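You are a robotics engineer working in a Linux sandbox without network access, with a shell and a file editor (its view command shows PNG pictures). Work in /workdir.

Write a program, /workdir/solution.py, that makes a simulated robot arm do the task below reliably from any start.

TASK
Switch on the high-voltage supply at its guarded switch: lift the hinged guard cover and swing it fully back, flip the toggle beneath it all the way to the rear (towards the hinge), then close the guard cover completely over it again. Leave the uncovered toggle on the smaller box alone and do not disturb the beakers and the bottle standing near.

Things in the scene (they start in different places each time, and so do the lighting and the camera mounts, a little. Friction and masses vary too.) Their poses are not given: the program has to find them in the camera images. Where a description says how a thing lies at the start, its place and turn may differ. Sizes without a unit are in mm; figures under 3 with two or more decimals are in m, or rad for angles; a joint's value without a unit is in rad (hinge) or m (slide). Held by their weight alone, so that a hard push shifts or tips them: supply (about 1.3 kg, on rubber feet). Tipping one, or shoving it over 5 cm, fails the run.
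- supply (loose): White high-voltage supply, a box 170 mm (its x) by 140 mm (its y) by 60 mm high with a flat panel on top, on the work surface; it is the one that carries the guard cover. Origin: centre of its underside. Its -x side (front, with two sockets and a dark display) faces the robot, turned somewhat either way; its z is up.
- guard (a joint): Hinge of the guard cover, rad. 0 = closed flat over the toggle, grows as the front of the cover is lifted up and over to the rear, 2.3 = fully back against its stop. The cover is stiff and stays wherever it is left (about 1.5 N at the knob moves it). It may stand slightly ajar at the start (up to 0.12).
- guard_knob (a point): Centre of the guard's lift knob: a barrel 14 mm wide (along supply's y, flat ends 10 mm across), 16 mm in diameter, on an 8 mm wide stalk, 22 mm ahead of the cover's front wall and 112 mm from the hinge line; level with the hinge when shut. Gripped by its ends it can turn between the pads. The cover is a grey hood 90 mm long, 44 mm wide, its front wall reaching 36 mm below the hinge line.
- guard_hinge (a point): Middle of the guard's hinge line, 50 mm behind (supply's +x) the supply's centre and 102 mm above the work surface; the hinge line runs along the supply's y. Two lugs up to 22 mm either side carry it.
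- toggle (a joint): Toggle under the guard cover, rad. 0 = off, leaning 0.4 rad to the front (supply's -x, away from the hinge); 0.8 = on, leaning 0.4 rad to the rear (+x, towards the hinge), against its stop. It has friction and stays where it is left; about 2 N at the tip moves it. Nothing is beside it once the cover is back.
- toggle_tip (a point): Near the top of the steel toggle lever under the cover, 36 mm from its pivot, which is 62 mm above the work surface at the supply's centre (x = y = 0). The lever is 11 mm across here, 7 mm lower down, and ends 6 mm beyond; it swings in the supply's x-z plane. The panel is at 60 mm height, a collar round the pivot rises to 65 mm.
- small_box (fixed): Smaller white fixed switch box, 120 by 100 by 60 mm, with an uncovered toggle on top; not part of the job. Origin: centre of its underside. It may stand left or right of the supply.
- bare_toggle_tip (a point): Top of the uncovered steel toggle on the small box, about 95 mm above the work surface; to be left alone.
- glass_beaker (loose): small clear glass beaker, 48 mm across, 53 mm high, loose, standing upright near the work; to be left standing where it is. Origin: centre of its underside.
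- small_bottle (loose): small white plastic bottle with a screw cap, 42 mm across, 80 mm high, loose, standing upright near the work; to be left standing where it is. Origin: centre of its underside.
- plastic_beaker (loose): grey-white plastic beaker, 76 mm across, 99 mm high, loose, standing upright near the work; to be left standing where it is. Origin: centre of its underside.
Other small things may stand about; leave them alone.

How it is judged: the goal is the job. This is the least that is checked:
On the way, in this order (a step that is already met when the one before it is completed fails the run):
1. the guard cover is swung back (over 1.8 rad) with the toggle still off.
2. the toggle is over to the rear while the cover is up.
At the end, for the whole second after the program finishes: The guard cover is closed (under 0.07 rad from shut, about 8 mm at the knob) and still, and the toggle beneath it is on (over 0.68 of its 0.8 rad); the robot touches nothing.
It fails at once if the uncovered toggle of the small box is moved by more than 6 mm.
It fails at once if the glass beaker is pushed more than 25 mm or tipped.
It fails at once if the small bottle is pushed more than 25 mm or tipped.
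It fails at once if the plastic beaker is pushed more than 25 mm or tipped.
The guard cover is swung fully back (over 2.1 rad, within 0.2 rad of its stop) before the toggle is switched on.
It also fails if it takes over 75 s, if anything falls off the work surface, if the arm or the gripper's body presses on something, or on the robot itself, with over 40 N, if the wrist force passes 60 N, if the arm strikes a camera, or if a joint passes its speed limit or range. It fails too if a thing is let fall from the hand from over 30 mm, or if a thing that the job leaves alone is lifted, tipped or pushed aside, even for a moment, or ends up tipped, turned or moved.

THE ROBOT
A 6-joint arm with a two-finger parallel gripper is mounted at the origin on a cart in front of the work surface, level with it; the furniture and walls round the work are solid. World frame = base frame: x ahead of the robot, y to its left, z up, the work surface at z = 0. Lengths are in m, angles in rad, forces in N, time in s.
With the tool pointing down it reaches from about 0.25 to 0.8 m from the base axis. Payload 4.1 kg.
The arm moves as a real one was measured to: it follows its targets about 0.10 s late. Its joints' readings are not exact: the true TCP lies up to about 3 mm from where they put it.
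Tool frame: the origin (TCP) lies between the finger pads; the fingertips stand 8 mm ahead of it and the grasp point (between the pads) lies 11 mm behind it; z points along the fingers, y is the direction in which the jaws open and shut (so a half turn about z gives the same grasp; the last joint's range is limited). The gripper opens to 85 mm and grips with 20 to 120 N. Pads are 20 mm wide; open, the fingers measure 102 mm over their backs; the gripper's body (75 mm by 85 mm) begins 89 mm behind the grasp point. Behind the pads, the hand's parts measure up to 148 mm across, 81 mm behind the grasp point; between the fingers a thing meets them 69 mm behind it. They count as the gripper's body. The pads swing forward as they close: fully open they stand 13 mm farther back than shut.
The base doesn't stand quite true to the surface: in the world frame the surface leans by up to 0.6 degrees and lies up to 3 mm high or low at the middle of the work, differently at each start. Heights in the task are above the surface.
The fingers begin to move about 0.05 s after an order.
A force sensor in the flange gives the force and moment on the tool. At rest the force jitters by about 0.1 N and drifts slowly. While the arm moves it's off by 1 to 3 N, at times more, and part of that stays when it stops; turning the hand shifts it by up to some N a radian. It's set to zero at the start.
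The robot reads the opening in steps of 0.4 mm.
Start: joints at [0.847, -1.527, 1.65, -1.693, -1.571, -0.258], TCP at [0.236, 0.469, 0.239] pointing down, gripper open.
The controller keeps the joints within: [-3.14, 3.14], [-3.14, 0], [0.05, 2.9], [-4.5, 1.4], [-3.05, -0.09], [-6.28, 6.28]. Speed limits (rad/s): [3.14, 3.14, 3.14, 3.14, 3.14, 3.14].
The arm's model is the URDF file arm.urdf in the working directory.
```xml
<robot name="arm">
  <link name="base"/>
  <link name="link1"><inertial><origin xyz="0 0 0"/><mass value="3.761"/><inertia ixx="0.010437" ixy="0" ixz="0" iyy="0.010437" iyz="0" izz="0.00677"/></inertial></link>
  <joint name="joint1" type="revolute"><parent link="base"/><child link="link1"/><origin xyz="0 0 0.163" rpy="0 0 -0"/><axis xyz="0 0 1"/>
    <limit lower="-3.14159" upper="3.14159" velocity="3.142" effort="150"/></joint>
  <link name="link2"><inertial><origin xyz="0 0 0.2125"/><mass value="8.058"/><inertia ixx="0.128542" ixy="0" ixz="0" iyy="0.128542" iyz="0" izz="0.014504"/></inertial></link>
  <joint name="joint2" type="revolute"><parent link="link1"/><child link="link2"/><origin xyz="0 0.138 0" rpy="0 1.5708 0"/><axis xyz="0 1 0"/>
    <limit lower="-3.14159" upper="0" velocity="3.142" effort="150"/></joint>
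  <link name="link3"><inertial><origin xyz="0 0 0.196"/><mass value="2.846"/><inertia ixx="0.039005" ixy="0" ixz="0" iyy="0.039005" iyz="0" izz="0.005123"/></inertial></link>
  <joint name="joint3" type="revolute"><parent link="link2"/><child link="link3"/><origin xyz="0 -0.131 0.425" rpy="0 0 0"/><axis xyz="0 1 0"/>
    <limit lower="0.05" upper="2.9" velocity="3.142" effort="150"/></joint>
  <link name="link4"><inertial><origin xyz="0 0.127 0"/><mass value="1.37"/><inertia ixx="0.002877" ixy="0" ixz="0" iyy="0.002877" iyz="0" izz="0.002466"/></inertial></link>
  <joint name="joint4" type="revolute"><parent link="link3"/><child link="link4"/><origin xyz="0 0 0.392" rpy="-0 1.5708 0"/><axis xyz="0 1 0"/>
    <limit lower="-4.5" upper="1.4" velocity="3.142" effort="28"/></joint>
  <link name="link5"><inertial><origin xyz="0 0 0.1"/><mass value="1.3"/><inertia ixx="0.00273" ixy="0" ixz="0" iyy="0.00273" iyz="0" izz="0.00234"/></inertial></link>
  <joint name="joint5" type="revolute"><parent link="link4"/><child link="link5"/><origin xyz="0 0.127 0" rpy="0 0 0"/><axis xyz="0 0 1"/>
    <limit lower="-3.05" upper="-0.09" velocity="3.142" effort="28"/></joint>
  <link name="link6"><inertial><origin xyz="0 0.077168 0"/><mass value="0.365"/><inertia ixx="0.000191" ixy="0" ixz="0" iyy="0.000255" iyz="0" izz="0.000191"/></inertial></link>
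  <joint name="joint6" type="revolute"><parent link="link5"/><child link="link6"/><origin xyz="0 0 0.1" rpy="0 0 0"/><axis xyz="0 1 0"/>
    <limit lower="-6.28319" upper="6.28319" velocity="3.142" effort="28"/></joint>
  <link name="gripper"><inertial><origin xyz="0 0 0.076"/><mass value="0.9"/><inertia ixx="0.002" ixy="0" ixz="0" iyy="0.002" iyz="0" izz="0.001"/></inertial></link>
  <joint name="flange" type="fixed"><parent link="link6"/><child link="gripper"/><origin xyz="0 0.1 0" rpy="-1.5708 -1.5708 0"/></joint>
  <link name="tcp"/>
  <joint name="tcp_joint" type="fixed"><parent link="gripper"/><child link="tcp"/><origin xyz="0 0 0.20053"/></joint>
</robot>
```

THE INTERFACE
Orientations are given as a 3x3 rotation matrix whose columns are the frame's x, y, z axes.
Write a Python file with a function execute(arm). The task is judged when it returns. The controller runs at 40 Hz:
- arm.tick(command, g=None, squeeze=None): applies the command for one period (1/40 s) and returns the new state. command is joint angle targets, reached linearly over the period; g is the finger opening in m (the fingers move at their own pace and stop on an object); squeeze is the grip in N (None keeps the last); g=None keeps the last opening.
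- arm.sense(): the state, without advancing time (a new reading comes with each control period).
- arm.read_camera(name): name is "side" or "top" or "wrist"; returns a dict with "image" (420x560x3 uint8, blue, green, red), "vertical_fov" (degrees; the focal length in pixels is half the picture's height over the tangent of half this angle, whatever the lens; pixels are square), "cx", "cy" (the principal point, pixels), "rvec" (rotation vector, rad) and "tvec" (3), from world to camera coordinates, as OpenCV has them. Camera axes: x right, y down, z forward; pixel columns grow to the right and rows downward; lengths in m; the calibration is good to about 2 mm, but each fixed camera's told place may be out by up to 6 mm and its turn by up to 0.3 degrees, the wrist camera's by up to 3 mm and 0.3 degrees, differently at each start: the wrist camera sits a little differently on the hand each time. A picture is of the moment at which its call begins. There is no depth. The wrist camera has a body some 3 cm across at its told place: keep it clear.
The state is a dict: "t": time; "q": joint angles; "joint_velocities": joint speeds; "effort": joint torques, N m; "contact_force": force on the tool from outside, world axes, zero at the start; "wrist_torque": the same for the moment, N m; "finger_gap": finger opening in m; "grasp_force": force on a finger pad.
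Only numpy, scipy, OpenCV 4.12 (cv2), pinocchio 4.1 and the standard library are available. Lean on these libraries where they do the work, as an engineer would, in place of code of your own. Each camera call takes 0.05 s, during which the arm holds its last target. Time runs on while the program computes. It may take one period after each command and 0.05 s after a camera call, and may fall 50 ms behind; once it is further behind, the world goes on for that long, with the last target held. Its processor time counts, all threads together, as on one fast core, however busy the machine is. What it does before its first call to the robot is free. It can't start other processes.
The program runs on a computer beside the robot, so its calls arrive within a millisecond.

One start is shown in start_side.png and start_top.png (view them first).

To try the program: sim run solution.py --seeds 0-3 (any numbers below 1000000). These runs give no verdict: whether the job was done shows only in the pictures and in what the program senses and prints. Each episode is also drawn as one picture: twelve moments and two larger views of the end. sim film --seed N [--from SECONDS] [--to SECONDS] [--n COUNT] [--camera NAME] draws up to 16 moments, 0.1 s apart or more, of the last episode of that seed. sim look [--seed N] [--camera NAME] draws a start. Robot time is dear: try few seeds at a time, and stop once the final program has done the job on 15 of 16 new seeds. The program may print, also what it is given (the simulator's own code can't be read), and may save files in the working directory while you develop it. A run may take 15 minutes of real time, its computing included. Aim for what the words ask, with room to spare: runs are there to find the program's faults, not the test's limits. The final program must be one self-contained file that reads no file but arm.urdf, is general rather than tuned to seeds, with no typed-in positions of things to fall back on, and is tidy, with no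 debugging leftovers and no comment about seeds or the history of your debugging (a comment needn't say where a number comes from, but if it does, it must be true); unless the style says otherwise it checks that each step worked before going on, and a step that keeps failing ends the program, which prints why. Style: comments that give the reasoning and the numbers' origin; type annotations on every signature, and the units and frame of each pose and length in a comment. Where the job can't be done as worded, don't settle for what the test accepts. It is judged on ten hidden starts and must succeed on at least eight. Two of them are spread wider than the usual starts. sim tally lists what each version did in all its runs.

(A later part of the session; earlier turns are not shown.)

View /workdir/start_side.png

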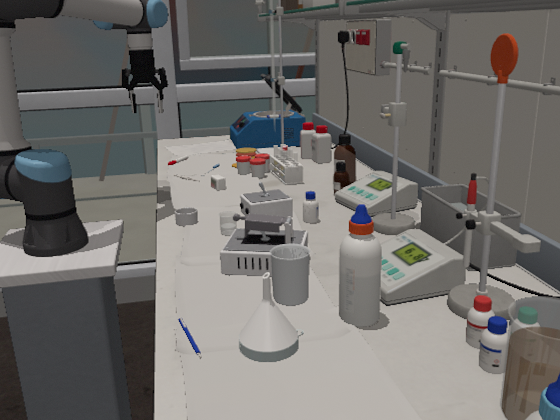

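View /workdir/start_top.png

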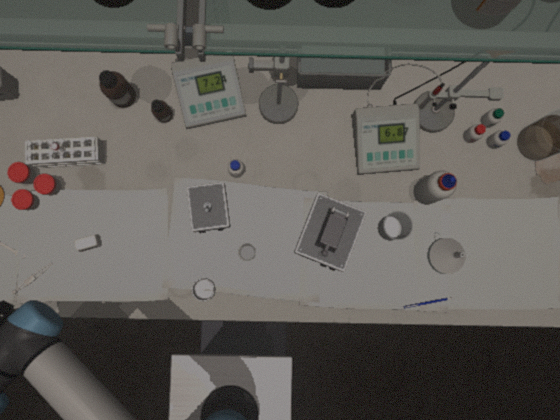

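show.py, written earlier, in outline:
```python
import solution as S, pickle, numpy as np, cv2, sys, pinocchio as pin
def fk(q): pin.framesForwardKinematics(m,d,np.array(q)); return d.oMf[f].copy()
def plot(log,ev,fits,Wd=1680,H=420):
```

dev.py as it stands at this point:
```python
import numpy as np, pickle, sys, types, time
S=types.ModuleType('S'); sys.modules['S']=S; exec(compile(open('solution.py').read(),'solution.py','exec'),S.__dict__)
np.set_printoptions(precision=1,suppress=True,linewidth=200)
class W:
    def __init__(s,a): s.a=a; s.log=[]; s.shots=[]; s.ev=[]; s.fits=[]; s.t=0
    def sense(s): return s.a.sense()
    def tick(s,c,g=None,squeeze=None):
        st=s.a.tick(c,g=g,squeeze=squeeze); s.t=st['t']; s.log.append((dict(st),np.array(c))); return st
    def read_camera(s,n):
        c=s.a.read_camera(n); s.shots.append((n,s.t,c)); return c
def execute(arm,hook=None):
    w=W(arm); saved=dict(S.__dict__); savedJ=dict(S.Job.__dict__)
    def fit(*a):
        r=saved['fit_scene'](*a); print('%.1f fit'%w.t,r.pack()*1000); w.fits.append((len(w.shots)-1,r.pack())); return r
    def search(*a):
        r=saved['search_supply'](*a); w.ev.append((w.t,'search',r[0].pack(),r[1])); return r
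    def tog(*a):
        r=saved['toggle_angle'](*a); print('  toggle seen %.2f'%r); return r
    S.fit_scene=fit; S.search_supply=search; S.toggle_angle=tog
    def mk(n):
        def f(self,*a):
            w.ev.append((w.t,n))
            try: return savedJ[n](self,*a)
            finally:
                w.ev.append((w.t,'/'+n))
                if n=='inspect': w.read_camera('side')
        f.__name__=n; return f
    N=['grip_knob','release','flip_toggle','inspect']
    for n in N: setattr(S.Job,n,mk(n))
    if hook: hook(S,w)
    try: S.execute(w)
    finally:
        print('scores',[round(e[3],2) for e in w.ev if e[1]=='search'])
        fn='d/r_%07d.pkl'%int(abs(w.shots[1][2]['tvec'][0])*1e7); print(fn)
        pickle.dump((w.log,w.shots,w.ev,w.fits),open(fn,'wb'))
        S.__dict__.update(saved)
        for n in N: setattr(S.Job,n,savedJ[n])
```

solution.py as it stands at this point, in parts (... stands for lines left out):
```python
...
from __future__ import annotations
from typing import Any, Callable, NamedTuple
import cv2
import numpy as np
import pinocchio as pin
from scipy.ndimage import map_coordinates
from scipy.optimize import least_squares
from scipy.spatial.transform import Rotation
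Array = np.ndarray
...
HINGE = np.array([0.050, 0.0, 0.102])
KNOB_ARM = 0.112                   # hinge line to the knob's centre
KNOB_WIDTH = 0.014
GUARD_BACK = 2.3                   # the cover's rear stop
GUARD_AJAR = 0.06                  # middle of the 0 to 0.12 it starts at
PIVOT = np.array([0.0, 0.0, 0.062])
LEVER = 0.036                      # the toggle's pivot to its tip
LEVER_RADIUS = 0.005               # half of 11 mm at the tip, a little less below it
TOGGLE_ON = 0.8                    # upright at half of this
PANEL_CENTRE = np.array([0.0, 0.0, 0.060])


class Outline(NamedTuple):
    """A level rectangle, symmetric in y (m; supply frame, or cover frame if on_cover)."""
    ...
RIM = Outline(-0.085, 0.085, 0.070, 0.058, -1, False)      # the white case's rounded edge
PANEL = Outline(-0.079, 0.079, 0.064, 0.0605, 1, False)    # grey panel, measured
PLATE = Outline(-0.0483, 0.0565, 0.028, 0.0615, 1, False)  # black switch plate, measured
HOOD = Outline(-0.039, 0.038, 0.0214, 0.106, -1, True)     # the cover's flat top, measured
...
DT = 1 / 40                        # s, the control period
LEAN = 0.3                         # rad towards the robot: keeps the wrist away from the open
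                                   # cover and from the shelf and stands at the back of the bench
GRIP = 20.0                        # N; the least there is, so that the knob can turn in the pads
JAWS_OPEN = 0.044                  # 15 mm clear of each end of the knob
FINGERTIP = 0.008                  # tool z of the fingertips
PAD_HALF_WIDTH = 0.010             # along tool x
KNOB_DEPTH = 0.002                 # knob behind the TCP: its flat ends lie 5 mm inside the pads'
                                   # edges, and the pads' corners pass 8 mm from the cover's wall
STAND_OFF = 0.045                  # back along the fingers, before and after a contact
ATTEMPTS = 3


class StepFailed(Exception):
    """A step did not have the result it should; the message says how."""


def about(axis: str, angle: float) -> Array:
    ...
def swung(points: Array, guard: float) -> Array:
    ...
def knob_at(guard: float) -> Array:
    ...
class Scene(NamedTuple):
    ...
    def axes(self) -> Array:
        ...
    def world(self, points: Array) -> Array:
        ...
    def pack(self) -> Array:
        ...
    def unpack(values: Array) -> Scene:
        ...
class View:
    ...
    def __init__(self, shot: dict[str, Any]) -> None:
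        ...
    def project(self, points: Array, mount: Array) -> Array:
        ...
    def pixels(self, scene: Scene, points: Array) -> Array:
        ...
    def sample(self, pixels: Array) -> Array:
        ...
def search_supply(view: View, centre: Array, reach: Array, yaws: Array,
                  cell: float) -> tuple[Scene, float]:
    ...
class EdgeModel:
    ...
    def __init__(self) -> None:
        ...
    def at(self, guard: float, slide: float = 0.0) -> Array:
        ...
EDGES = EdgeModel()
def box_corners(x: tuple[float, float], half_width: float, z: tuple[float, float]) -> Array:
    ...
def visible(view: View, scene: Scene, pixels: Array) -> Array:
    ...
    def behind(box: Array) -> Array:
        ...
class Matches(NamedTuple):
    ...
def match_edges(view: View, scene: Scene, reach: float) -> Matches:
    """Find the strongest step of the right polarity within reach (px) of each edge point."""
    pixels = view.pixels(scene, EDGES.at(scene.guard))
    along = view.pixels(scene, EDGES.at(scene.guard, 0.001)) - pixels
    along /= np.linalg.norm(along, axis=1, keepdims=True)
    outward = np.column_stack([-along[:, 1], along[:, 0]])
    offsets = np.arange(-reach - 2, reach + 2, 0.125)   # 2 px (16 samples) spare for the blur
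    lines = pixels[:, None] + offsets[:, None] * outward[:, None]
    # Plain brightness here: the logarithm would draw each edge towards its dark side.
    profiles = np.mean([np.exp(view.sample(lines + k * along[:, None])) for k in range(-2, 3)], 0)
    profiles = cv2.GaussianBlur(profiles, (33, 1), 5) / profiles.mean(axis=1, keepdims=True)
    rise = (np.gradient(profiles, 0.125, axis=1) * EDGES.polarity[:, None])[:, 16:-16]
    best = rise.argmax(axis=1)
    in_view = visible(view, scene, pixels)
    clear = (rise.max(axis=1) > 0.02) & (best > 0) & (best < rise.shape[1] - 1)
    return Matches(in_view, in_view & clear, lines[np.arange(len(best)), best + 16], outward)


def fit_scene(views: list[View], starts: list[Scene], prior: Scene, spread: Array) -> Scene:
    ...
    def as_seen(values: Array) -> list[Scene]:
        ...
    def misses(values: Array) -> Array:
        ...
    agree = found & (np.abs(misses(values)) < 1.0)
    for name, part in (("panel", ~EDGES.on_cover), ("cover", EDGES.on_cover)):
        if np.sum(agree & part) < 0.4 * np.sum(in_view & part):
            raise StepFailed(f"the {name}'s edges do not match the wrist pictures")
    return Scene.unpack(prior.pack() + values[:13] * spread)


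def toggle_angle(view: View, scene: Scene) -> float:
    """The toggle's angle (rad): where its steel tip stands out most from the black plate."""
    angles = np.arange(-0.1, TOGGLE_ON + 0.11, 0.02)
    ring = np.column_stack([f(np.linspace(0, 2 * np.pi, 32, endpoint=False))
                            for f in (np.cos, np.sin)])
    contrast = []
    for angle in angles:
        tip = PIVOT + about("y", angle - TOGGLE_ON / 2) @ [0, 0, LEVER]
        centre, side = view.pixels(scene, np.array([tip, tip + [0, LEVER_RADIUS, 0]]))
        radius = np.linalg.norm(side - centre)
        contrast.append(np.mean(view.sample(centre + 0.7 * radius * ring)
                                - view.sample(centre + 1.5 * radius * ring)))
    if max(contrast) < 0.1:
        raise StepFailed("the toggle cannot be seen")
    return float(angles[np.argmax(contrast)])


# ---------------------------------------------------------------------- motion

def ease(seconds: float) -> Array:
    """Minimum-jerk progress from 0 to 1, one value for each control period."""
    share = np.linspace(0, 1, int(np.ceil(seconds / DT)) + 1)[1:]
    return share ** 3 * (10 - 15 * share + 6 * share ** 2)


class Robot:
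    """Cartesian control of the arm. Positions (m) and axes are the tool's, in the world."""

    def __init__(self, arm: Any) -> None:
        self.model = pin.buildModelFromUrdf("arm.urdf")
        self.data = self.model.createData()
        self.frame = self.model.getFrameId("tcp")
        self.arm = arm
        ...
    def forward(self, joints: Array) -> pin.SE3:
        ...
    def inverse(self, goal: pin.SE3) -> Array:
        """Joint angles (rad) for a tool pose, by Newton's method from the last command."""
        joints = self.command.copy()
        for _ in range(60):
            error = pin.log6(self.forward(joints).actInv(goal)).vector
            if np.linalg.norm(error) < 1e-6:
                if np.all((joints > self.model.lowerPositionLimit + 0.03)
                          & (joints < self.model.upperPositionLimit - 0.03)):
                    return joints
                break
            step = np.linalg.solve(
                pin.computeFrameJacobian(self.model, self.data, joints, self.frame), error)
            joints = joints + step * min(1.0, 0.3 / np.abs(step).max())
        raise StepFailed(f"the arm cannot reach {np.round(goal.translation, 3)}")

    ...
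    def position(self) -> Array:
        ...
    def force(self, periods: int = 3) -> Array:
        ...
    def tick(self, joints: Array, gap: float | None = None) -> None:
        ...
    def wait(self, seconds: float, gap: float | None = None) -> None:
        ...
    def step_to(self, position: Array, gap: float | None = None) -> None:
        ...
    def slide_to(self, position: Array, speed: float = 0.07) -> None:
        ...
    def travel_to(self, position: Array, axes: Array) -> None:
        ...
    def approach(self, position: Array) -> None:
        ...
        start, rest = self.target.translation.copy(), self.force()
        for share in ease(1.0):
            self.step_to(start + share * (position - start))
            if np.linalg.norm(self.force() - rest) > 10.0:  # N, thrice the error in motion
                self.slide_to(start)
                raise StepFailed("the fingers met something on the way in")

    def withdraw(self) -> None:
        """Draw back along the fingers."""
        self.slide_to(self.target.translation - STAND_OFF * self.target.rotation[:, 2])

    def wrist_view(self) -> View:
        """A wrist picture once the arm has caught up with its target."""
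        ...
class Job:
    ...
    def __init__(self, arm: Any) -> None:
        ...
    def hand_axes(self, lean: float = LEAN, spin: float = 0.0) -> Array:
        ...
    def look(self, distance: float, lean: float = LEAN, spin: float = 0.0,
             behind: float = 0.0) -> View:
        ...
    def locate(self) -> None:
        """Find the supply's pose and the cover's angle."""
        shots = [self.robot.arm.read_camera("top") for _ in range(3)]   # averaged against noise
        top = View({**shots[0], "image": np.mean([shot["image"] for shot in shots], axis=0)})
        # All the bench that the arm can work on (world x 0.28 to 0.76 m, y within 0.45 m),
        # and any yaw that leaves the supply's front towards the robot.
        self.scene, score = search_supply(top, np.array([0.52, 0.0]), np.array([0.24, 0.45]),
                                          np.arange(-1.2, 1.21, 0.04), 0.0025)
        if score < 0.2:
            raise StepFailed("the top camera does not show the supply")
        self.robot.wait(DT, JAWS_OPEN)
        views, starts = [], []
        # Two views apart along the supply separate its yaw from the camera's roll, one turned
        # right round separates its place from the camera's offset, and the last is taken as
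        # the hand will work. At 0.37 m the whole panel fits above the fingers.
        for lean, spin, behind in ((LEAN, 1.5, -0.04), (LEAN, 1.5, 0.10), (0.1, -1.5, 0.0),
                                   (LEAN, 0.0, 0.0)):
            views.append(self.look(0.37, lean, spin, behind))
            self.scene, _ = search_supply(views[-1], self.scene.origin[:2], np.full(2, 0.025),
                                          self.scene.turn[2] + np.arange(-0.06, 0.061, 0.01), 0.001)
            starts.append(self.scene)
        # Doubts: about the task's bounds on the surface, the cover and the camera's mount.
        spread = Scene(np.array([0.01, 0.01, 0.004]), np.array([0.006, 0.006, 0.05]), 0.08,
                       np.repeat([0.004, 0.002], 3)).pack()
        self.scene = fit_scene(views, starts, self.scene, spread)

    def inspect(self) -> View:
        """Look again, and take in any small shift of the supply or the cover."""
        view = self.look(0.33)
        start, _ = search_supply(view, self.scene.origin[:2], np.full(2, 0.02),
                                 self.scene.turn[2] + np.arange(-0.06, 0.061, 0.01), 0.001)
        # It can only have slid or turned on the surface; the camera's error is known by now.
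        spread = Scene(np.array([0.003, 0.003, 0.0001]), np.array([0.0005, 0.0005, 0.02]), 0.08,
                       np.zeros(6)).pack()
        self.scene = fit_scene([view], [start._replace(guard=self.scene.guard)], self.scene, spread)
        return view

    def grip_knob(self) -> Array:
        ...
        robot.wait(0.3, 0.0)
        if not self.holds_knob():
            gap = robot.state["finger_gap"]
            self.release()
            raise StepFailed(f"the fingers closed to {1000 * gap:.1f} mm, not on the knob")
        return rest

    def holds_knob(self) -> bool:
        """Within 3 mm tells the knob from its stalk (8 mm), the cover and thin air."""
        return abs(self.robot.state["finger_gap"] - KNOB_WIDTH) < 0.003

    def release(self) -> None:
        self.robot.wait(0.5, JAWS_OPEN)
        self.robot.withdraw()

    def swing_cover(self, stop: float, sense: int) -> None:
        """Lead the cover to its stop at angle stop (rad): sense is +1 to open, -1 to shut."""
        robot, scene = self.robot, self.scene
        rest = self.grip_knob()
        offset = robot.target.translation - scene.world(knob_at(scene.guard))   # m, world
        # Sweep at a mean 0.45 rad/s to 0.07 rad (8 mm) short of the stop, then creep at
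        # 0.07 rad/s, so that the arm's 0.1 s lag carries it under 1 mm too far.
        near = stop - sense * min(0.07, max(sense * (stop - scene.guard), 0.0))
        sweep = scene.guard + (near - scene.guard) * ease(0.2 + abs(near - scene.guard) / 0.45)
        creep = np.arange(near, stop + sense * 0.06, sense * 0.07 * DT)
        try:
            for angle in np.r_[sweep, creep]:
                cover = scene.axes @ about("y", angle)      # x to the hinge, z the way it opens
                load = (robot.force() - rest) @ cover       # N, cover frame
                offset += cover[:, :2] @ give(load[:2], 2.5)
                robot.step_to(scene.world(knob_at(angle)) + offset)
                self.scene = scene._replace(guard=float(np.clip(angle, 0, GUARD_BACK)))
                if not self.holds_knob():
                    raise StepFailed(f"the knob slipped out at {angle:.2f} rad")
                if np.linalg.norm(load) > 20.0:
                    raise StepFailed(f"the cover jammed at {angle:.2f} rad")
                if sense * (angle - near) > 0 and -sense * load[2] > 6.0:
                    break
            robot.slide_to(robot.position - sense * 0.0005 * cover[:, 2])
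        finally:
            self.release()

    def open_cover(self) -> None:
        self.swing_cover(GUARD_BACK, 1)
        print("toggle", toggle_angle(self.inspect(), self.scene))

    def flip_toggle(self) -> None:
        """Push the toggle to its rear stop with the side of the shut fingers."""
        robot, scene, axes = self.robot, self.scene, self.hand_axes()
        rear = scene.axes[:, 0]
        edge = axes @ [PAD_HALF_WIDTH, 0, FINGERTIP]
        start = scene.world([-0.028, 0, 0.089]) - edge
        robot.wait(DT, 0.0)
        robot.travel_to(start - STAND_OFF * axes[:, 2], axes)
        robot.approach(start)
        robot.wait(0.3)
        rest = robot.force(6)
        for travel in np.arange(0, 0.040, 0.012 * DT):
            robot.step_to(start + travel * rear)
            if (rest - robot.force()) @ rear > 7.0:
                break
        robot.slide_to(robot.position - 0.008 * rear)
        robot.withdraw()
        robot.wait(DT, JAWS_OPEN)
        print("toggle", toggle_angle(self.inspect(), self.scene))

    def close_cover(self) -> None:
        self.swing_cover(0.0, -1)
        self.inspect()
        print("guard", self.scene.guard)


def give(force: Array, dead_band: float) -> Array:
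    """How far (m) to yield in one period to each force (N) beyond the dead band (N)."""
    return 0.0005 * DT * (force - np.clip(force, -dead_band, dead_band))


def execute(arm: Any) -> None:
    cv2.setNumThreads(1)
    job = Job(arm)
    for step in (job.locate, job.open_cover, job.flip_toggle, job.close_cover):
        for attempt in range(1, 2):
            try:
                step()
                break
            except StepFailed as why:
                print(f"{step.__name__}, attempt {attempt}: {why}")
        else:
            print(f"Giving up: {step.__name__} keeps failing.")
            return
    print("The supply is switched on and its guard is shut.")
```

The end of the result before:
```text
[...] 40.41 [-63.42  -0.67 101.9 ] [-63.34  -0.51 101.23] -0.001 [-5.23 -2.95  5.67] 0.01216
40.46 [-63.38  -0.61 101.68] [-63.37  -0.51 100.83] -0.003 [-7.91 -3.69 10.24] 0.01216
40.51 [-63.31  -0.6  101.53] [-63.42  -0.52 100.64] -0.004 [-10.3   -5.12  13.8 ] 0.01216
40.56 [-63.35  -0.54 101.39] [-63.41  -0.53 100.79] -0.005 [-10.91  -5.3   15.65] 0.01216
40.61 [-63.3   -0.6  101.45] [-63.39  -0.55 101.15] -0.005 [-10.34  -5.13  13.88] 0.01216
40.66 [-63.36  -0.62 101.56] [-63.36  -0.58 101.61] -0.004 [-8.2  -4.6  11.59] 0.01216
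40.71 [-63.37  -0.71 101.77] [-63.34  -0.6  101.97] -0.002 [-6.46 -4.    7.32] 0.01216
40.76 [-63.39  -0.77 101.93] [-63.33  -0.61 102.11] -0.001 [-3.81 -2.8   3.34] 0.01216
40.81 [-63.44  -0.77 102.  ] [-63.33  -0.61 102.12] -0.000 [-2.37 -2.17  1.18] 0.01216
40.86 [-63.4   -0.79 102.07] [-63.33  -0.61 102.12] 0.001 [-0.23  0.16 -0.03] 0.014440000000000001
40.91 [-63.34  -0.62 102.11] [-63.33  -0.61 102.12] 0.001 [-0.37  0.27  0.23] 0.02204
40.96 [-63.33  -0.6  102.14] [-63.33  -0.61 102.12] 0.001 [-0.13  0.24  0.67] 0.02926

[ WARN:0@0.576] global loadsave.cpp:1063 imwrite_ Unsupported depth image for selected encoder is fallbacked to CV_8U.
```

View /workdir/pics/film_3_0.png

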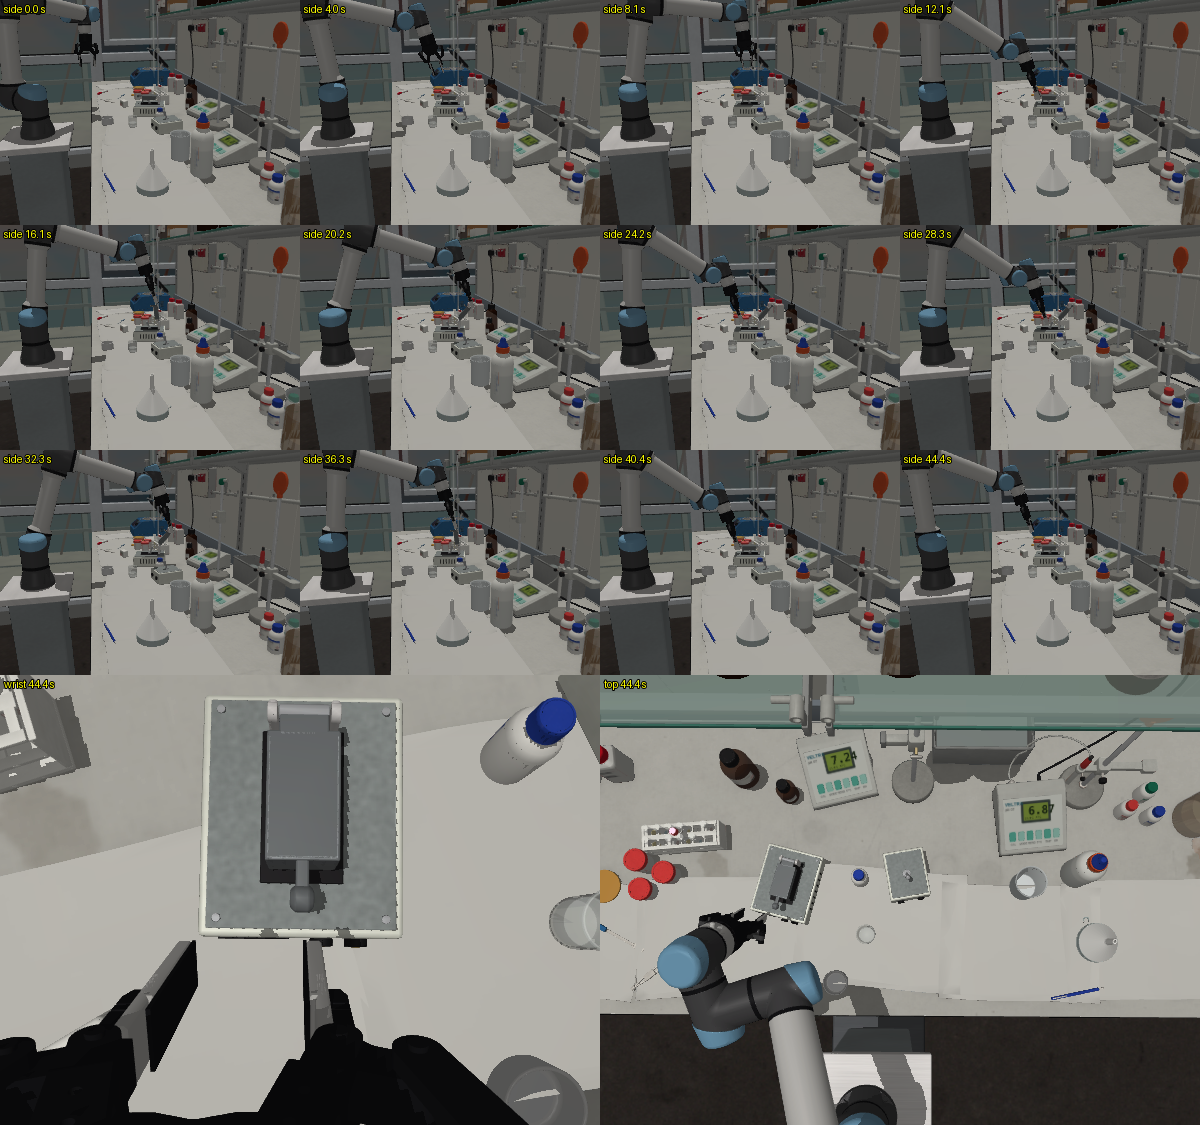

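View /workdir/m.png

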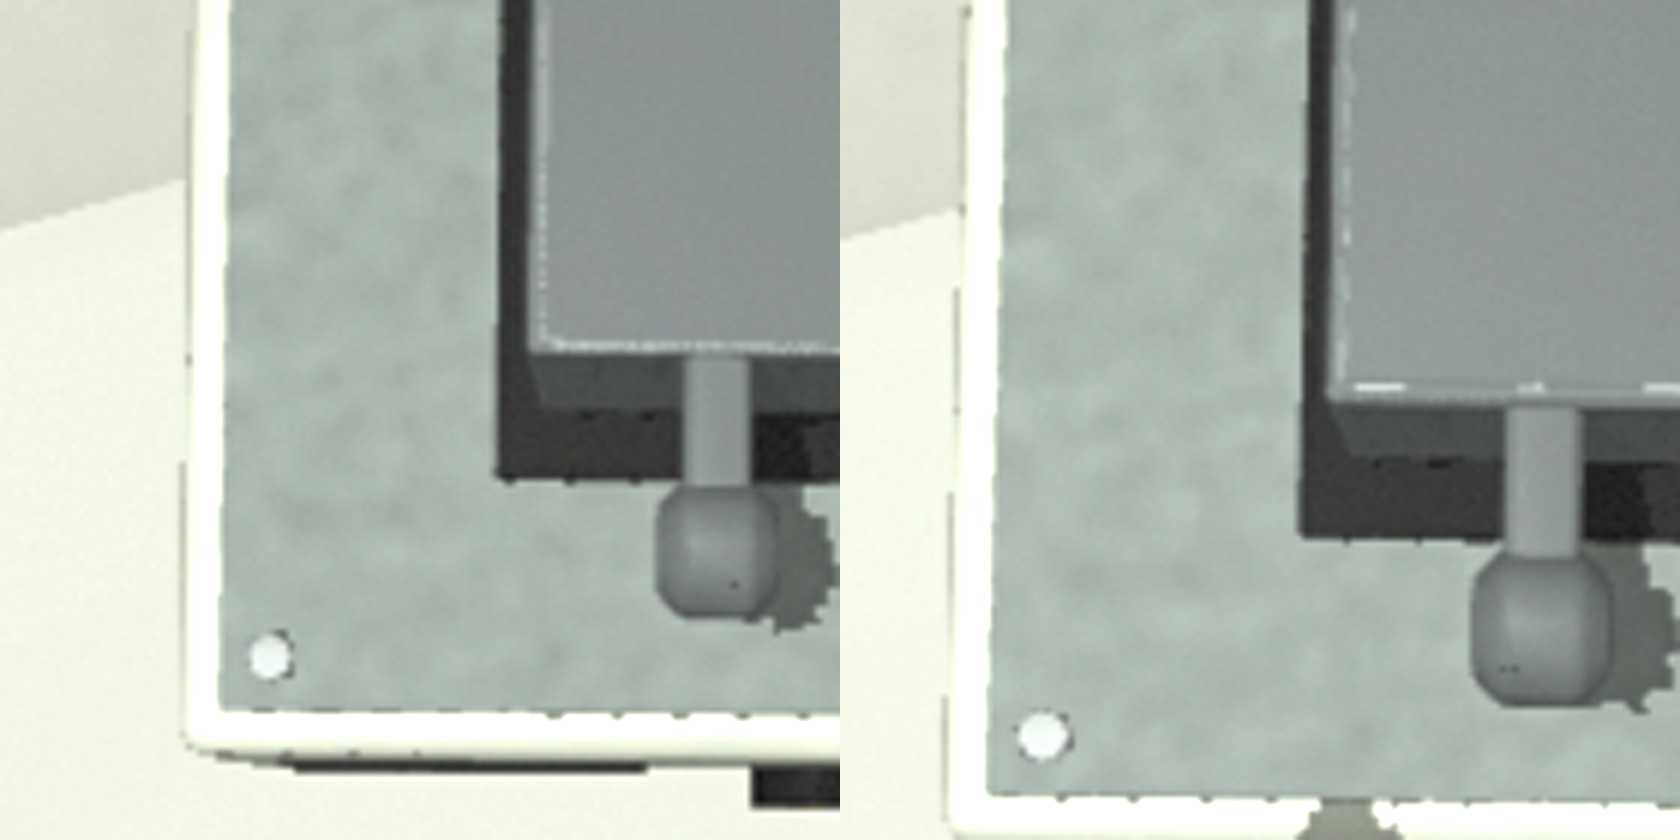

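```bash
cd /workdir; python3 - <<'E'
s=open('solution.py').read()
def between(a,b,new):
    global s
    i=s.index(a); j=s.index(b,i) if b else len(s); s=s[:i]+new+s[j:]
def rep(a,b):
    global s
    assert s.count(a)==1,a; s=s.replace(a,b)
rep('''    profiles = cv2.GaussianBlur(''','''    # Glints and seams under 3 px wide are not steps: take them out.
    profiles = cv2.morphologyEx(profiles, cv2.MORPH_OPEN, np.ones((1, 25)))
    profiles = cv2.GaussianBlur(''')
rep("LEVER_RADIUS = 0.005               # half of 11 mm at the tip, a little less below it","LEVER_RADIUS = 0.0055              # at the tip")
rep("STAND_OFF = 0.045 ","STAND_OFF = 0.055 ")
rep("ATTEMPTS = 3\n",'''PUSH_HEIGHT = 0.089                # supply z of the push: 6 mm under the leaning toggle's tip
CREEP = 0.006                      # a stop is felt for this far either side of where it should be
ATTEMPTS = 3
LAST_RETRY = 62.0                  # s; a later one might not end within the 75 s allowed
''')
between("def toggle_angle","# ---------------------------------------------------------------------- motion",'''def toggle_angle(view: View, scene: Scene) -> float:
    """The toggle's angle (rad), from how far to the rear its steel shows on the black plate.

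    Near off the lever hides in its bright collar, and the result is only an upper bound.
    """
    for angle in np.arange(TOGGLE_ON + 0.1, 0, -0.01):
        tip = PIVOT + about("y", angle - TOGGLE_ON / 2) @ [0, 0, LEVER]
        end = tip + about("y", -LEAN) @ [LEVER_RADIUS, 0, 0]    # on the outline the hand sees
        beside = np.array([0, 1.5 * LEVER_RADIUS, 0])
        steel, *plate = view.sample(view.pixels(scene, np.array([end, end + beside, end - beside])))
        if steel - max(plate) > 0.25:   # brighter than both sides, as a shadow's edge is not
            return float(angle)
    return 0.0


''')
rep('''class Robot:
''','''def give(force: Array, dead_band: float) -> Array:
    """How far (m) to yield in one period to each force (N) beyond the dead band (N).

    Against the 11 N/mm measured at the shut stop, 0.5 mm/s for each newton settles
    in about 0.2 s: slow enough to be stable with the arm's 0.1 s lag.
    """
    return 0.0005 * DT * (force - np.clip(force, -dead_band, dead_band))


class Robot:
''')
rep('''    def withdraw(self)''','''    def feel_for_stop(self, direction: Array, rest: Array) -> bool:
        """Creep along direction (world) until a stop is felt, and say whether one was.

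        rest is the force reading (N, world) of the free hand.
        """
        start = self.target.translation.copy()
        # A stop is 3 N more than the friction, which is up to about 2 N unless more is felt.
        limit = max((rest - self.force(8)) @ direction, 2.0) + 3.0
        # At 4 mm/s the arm's lag carries it only 0.4 mm too far.
        for travel in np.arange(0, 2 * CREEP, 0.004 * DT):
            self.step_to(start + travel * direction)
            if (rest - self.force(2)) @ direction > limit:
                self.step_to(start + (travel - 0.0004) * direction)
                self.wait(0.15)
                return True
        return False

    def withdraw(self)''')
between("    def holds_knob","    def release",'''    def holds_knob(self) -> bool:
        """Whether the opening fits the knob rather than its stalk, the cover or thin air.

        Gripping, it was measured to read 2 mm under the width of what is held.
        """
        return abs(self.robot.state["finger_gap"] + 0.002 - KNOB_WIDTH) < 0.003

''')
between("    def swing_cover",None,'''    def swing_cover(self, stop: float, sense: int) -> None:
        """Lead the cover to its stop at angle stop (rad): sense is +1 to open, -1 to shut.

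        The hand does not turn (the knob turns in the pads), so the force sensor keeps its
        zero and a grip that is off centre only shifts the TCP's arc.
        """
        robot, scene = self.robot, self.scene
        rest = self.grip_knob()
        offset = robot.target.translation - scene.world(knob_at(scene.guard))   # m, world
        sweep = max(sense * (stop - scene.guard) - CREEP / KNOB_ARM, 0.0)       # rad
        try:
            # A mean of 0.45 rad/s (5 cm/s) leaves the hand time to yield to errors in the arc.
            for angle in scene.guard + sense * sweep * ease(0.3 + sweep / 0.45):
                cover = scene.axes @ about("y", angle)      # x to the hinge, z the way it opens
                load = (robot.force() - rest) @ cover       # N, cover frame
                offset += cover[:, :2] @ give(load[:2], 2.0)    # 2 N: the sensor's error in motion
                robot.step_to(scene.world(knob_at(angle)) + offset)
                self.scene = scene._replace(guard=float(angle))
                if not self.holds_knob():
                    raise StepFailed(f"the knob slipped out at {angle:.2f} rad")
                if np.linalg.norm(load) > 20.0:             # N, a third of the wrist's limit
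                    raise StepFailed(f"the cover jammed at {angle:.2f} rad")
            if not robot.feel_for_stop(sense * scene.axes @ about("y", stop)[:, 2], rest):
                self.scene = scene._replace(guard=stop)
                raise StepFailed("the cover's stop was not felt")
            self.scene = scene._replace(guard=stop)
        finally:
            self.release()

    def open_cover(self) -> None:
        """Swing the cover fully back; the knob held up to the stop shows that it is."""
        self.swing_cover(GUARD_BACK, 1)
        self.inspect()

    def flip_toggle(self) -> None:
        """Push the toggle to its rear stop with the rear edge of the shut fingertips."""
        robot, scene, axes = self.robot, self.scene, self.hand_axes()
        rear = scene.axes[:, 0]
        edge = axes @ [PAD_HALF_WIDTH, 0, FINGERTIP]        # m, world, from the TCP
        # The edge's supply x (m): 8 mm ahead of the lever when off, and on its front when on.
        first = -LEVER * np.sin(TOGGLE_ON / 2) - LEVER_RADIUS - 0.008
        last = (PUSH_HEIGHT - PIVOT[2]) * np.tan(TOGGLE_ON / 2) - LEVER_RADIUS
        start = scene.world([first, 0, PUSH_HEIGHT]) - edge
        robot.wait(DT, 0.0)
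        robot.travel_to(start - STAND_OFF * axes[:, 2], axes)
        robot.approach(start)
        robot.wait(0.3)
        rest = robot.force(6)
        robot.slide_to(start + (last - first - CREEP) * rear, speed=0.02)
        robot.feel_for_stop(rear, rest)
        robot.slide_to(robot.target.translation - 0.008 * rear)     # so as not to drag it back
        robot.withdraw()
        angle = toggle_angle(self.inspect(), self.scene)
        if angle < TOGGLE_ON - 0.07:                        # about 3 px in the picture
            raise StepFailed(f"the toggle is over by only {angle:.2f} rad or less")

    def close_cover(self) -> None:
        """Swing the cover shut and see that it is."""
        self.swing_cover(0.0, -1)
        self.inspect()
        if self.scene.guard > 0.04:                         # about 1.5 px in the picture
            raise StepFailed(f"the cover stands open by {self.scene.guard:.2f} rad")

    def carry_out(self, step: Callable[[], None]) -> bool:
        """Run a step, with a fresh look before each retry; say whether it worked."""
        for attempt in range(ATTEMPTS):
            try:
                if attempt > 0 and step != self.locate:
                    self.inspect()
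                step()
                return True
            except StepFailed as why:
                print(f"{step.__name__}, attempt {attempt + 1}: {why}")
                if self.robot.state["t"] > LAST_RETRY:
                    break
        return False


def execute(arm: Any) -> None:
    cv2.setNumThreads(1)           # the time of all threads counts, so more would gain nothing
    job = Job(arm)
    for step in (job.locate, job.open_cover, job.flip_toggle, job.close_cover):
        if not job.carry_out(step):
            print(f"Giving up: {step.__name__} keeps failing, for the reasons above.")
            return
    print("The supply is switched on and its guard is shut.")
''')
rep('''            if not robot.feel_for_stop(sense * scene.axes @ about("y", stop)[:, 2], rest):
                self.scene = scene._replace(guard=stop)
                raise StepFailed("the cover's stop was not felt")
            self.scene = scene._replace(guard=stop)
''','''            self.scene = scene._replace(guard=stop)
            if not robot.feel_for_stop(sense * scene.axes @ about("y", stop)[:, 2], rest):
                raise StepFailed("the cover's stop was not felt")
''')
rep('''        view = self.look(0.33)
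''','''        self.robot.wait(DT, JAWS_OPEN)
        view = self.look(0.33)
''')
open('solution.py','w').write(s)
d=open('dev.py').read()
d=d.replace("print('%.1f fit'%w.t,r.pack()*1000);","print('%.1f fit'%w.t,r.pack()[:7 if w.fits else 13]*1000);")
d=d.replace("    if hook:","""    ffs=S.Robot.feel_for_stop
    def f2(self,dr,rest):
        p=self.target.translation.copy(); b=(rest-self.force(8))@dr; r=ffs(self,dr,rest); print('  stop',r,'err %.1f mm'%(1000*((self.target.translation-p)@dr-S.CREEP)),'base %.1f'%b,'gap %.1f'%(1000*self.state['finger_gap'])); return r
    S.Robot.feel_for_stop=f2
    if hook:""").replace("        S.__dict__.update(saved)","        S.__dict__.update(saved); S.Robot.feel_for_stop=ffs")
open('dev.py','w').write(d)
E
cat > off.py <<'E'
from show import *
import glob
np.set_printoptions(precision=2,suppress=True,linewidth=200)
for fn in sys.argv[1:]:
    log,shots,ev,fits=pickle.load(open(fn,'rb')); out=[]
    for j,(k,p) in enumerate(fits):
        sc=S.Scene.unpack(p); ks=range(k-3,k+1) if j==0 else [k]; A=[];B=[]
        for i in ks:
            v=S.View(shots[i][2]); v.last_row=238; M=S.match_edges(v,sc,2.); e=((v.pixels(sc,S.EDGES.at(sc.guard))-M.pixels)*M.normals).sum(1); A.append(M.found&(abs(e)<1)); B.append(M.in_view)
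        A=np.array(A);B=np.array(B); out.append('%.2f/%.2f'%tuple((A&q).sum()/max(1,(B&q).sum()) for q in (~S.EDGES.on_cover,S.EDGES.on_cover)))
        if sc.guard>2: out.append('tog %.2f'%S.toggle_angle(v,sc))
    out.append('shut %.3f'%S.fit_scene([v],[sc._replace(guard=0)],sc._replace(guard=0),np.r_[.003,.003,.0001,.0005,.0005,.02,.08,np.zeros(6)]).guard)
    print(fn,*out,sep='  ')
E
python3 off.py d/r_*
cat > reach.py <<'E'
import solution as S, numpy as np, pinocchio as pin, itertools
q0=np.array([0.847,-1.527,1.65,-1.693,-1.571,-0.258])
class A:
    def sense(s): return dict(q=q0,contact_force=np.zeros(3),t=0)
    def tick(s,c,g=None,squeeze=None): s.Q.append(c); return dict(q=c,contact_force=np.zeros(3),t=0)
S.Robot.wrist_view=lambda s:None
for x in (.36,.40,.45,.55,.62,.68):
  bad=[];st=[]
  for y,yaw in itertools.product((-.32,-.15,0,.15,.3),(-.8,-.4,0,.4,.8)):
    a=A();a.Q=[];j=S.Job.__new__(S.Job);r=j.robot=S.Robot(a);j.eye=np.array([.07,.0216,-.18]);j.scene=S.Scene(np.array([x,y,0]),np.array([0,0,yaw]),0,np.zeros(6))
    try:
        for v in ((.3,1.5,-.04),(.3,1.5,.1),(.1,-1.5,0),(.3,0,0)): j.look(.37,*v)
        zl=min(r.forward(q).translation[2] for q in a.Q)
        for th in np.linspace(0,2.3,5): r.travel_to(j.scene.world(S.knob_at(th)),j.hand_axes())
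        r.withdraw(); j.look(.33)
    except S.StepFailed: bad.append((y,yaw)); continue
    Q=np.array(a.Q); wx=max((r.forward(q),max(r.data.oMi[k].translation[0] for k in (4,5,6)))[1] for q in Q[::4])
    st.append([Q[:,2].max(),-Q[:,1].min(),abs(np.diff(Q,axis=0)).max()*40,wx,-zl,abs(Q[:,5]).max()])
  print(x,bad,np.max(st,0).round(2))
E
python3 reach.py
```

```text
d/r_0798861.pkl  0.93/0.88  1.00/0.00  tog 0.25  1.00/0.00  tog 0.85  0.98/1.00  shut 0.025
0.36 [(-0.32, 0.8), (0, 0.8)] [ 2.62  2.71  2.25  0.51 -0.23  3.57]
0.4 [(-0.32, 0.8)] [ 2.57  2.51  2.25  0.51 -0.23  3.48]
0.45 [] [ 2.49  2.31  2.25  0.57 -0.23  3.52]
0.55 [(-0.32, 0.8)] [ 2.28  1.98  2.25  0.59 -0.23  3.2 ]
0.62 [] [ 2.11  1.79  2.25  0.66 -0.23  3.28]
0.68 [] [ 1.95  1.63  2.25  0.72 -0.23  3.21]
```

```bash
cd /workdir; python3 - <<'E'
s=open('solution.py').read()
s=s.replace('''            error = pin.log6(self.forward(joints).actInv(goal)).vector
''','''            to_go = self.forward(joints).actInv(goal)
            error = np.r_[to_go.translation, pin.log3(to_go.rotation)]
''')
open('solution.py','w').write(s)
E
python3 reach.py; rm d/r_*; sim run dev.py --seeds 1-4; python3 off.py d/r_*
cat > hood.py <<'E'
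from show import *
for fn in sys.argv[1:]:
    log,shots,ev,fits=pickle.load(open(fn,'rb')); k,p=fits[-1]; sc=S.Scene.unpack(p)._replace(guard=0.)
    v=S.View(shots[k][2]); v.last_row=238; M=S.match_edges(v,sc,3.); e=-((v.pixels(sc,S.EDGES.at(0))-M.pixels)*M.normals).sum(1); e[~M.found]=np.nan
    print(fn,np.round([np.nanmedian(r) if np.isfinite(r).any() else 9 for r in e.reshape(-1,24)],2))
E
python3 hood.py d/r_*; python3 show.py $(ls -t d/r_*|head -1)
```

View /workdir/m.png

```text
0.36 [] [ 2.62  2.71  2.25  0.54 -0.23  3.67]
0.4 [] [ 2.57  2.51  2.25  0.55 -0.23  3.6 ]
0.45 [] [ 2.49  2.31  2.25  0.57 -0.23  3.52]
0.55 [] [ 2.28  1.98  2.25  0.61 -0.23  3.37]
0.62 [] [ 2.11  1.79  2.25  0.66 -0.23  3.28]
0.68 [] [ 1.95  1.63  2.25  0.72 -0.23  3.21]
seed 1: ran (47.68 s, 1.2 s of it while the program computed)
  peaks (forces smoothed over 0.04 s; joint_speed as a share of its limit): {'wrist_N': 10.17, 'joint_speed': 0.71}
  printed:
    10.5 fit [ 484.4 -220.1   -1.5    5.7   -1.9   57.    43.4   -3.2   -3.8   11.4   -0.2    0.3    1.2]
      stop True err 2.7 mm base 1.1 gap 12.2
    24.8 fit [ 484.2 -220.    -1.5    5.7   -1.9   56.6 2300. ]
      stop True err 1.3 mm base 1.6 gap -0.0
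    32.6 fit [ 484.2 -220.    -1.5    5.7   -1.9   56.3 2300. ]
      toggle seen 0.86
      stop True err 0.7 mm base 1.9 gap 12.2
    46.2 fit [ 484.1 -220.    -1.5    5.8   -1.9   56.6   14.3]
    The supply is switched on and its guard is shut.
    scores [0.6, 0.45, 0.44, 0.46, 0.45, 0.38, 0.38, 0.47]
    d/r_0866254.pkl
seed 2: ran (46.22 s, 1.54 s of it while the program computed)
  peaks (forces smoothed over 0.04 s; joint_speed as a share of its limit): {'wrist_N': 10.05, 'joint_speed': 0.71}
  printed:
    8.7 fit [ 499.5  201.3   -3.2    6.3   -7.6 -277.5   66.5   -2.6   -1.7   14.4    2.2    1.5   -0.1]
      stop True err 2.9 mm base 1.3 gap 12.2
    23.2 fit [ 499.4  201.3   -3.3    6.3   -7.6 -281.6 2300. ]
      stop True err 1.1 mm base 2.6 gap -0.0
    31.0 fit [ 499.3  201.3   -3.3    6.3   -7.5 -281.3 2300. ]
      toggle seen 0.86
      stop True err 1.3 mm base 1.6 gap 12.2
    44.7 fit [ 499.   201.3   -3.3    6.4   -7.5 -283.1   22.5]
    The supply is switched on and its guard is shut.
    scores [0.6, 0.47, 0.49, 0.43, 0.45, 0.4, 0.39, 0.44]
    d/r_0752420.pkl
seed 3: ran (47.5 s, 1.62 s of it while the program computed)
  peaks (forces smoothed over 0.04 s; joint_speed as a share of its limit): {'wrist_N': 9.45, 'joint_speed': 0.71}
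  printed:
    10.6 fit [ 483.  -103.9   -3.2    8.2  -12.7   34.6  111.8   -0.7   -5.1   11.9    2.1   -0.2    1.3]
      stop True err 1.3 mm base 1.8 gap 12.2
    24.3 fit [ 482.8 -103.8   -3.2    8.2  -12.7   34.6 2300. ]
      stop True err 1.9 mm base 1.8 gap -0.0
    32.4 fit [ 482.8 -103.8   -3.2    8.2  -12.7   34.8 2300. ]
      toggle seen 0.84
      stop True err 1.0 mm base 1.4 gap 12.2
    46.0 fit [ 482.8 -103.7   -3.3    8.3  -12.7   34.8   -4.1]
    The supply is switched on and its guard is shut.
    scores [0.55, 0.43, 0.35, 0.41, 0.38, 0.25, 0.25, 0.3]
    d/r_0849347.pkl
seed 4: ran (45.48 s, 1.21 s of it while the program computed)
  peaks (forces smoothed over 0.04 s; joint_speed as a share of its limit): {'wrist_N': 11.08, 'joint_speed': 0.71}
  printed:
    8.9 fit [ 479.3  174.3   -3.1    0.3    1.4 -201.9  109.5   -3.4   -4.    10.1    2.1   -1.4   -0.4]
      stop True err 1.9 mm base 1.3 gap 12.2
    22.8 fit [ 479.1  174.2   -3.1    0.3    1.5 -204.4 2300. ]
      stop True err 0.1 mm base 2.4 gap -0.0
    30.3 fit [ 479.1  174.2   -3.1    0.3    1.5 -204.8 2300. ]
      toggle seen 0.85
      stop True err 1.3 mm base 1.2 gap 12.2
    44.0 fit [ 479.   174.3   -3.1    0.3    1.5 -205.5    8.8]
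    The supply is switched on and its guard is shut.
    scores [0.44, 0.39, 0.4, 0.39, 0.39, 0.33, 0.35, 0.4]
    d/r_0833410.pkl
seed 1 drawn, picture: /workdir/pics/film_7_1.png
seed 2 drawn, picture: /workdir/pics/film_7_2.png
seed 3 drawn, picture: /workdir/pics/film_7_3.png
seed 4 drawn, picture: /workdir/pics/film_7_4.png
4 run
d/r_0752420.pkl  0.90/0.85  0.98/0.00  tog 0.26  1.00/0.00  tog 0.86  1.00/1.00  shut 0.022
d/r_0833410.pkl  0.96/0.90  1.00/0.00  tog 0.24  1.00/0.00  tog 0.85  1.00/1.00  shut 0.009
d/r_0849347.pkl  0.90/0.80  1.00/0.00  tog 0.24  0.99/0.00  tog 0.84  0.99/1.00  shut -0.005
d/r_0866254.pkl  0.95/0.75  1.00/0.00  tog 0.25  1.00/0.00  tog 0.86  1.00/1.00  shut 0.015
d/r_0752420.pkl [ 0.    9.    0.   -0.06  0.06 -0.62  0.37  9.    0.75 -0.37  0.62]
d/r_0833410.pkl [ 0.06 -0.25  0.12 -0.31  0.    0.    0.12  9.    0.25 -0.12  0.25]
d/r_0849347.pkl [-0.12 -0.38 -0.5  -0.19  0.    0.    0.44  9.    0.    0.25  0.62]
d/r_0866254.pkl [ 0.19 -0.37  0.    0.13 -0.13 -0.25  0.06  9.    0.25 -0.19  1.  ]
```

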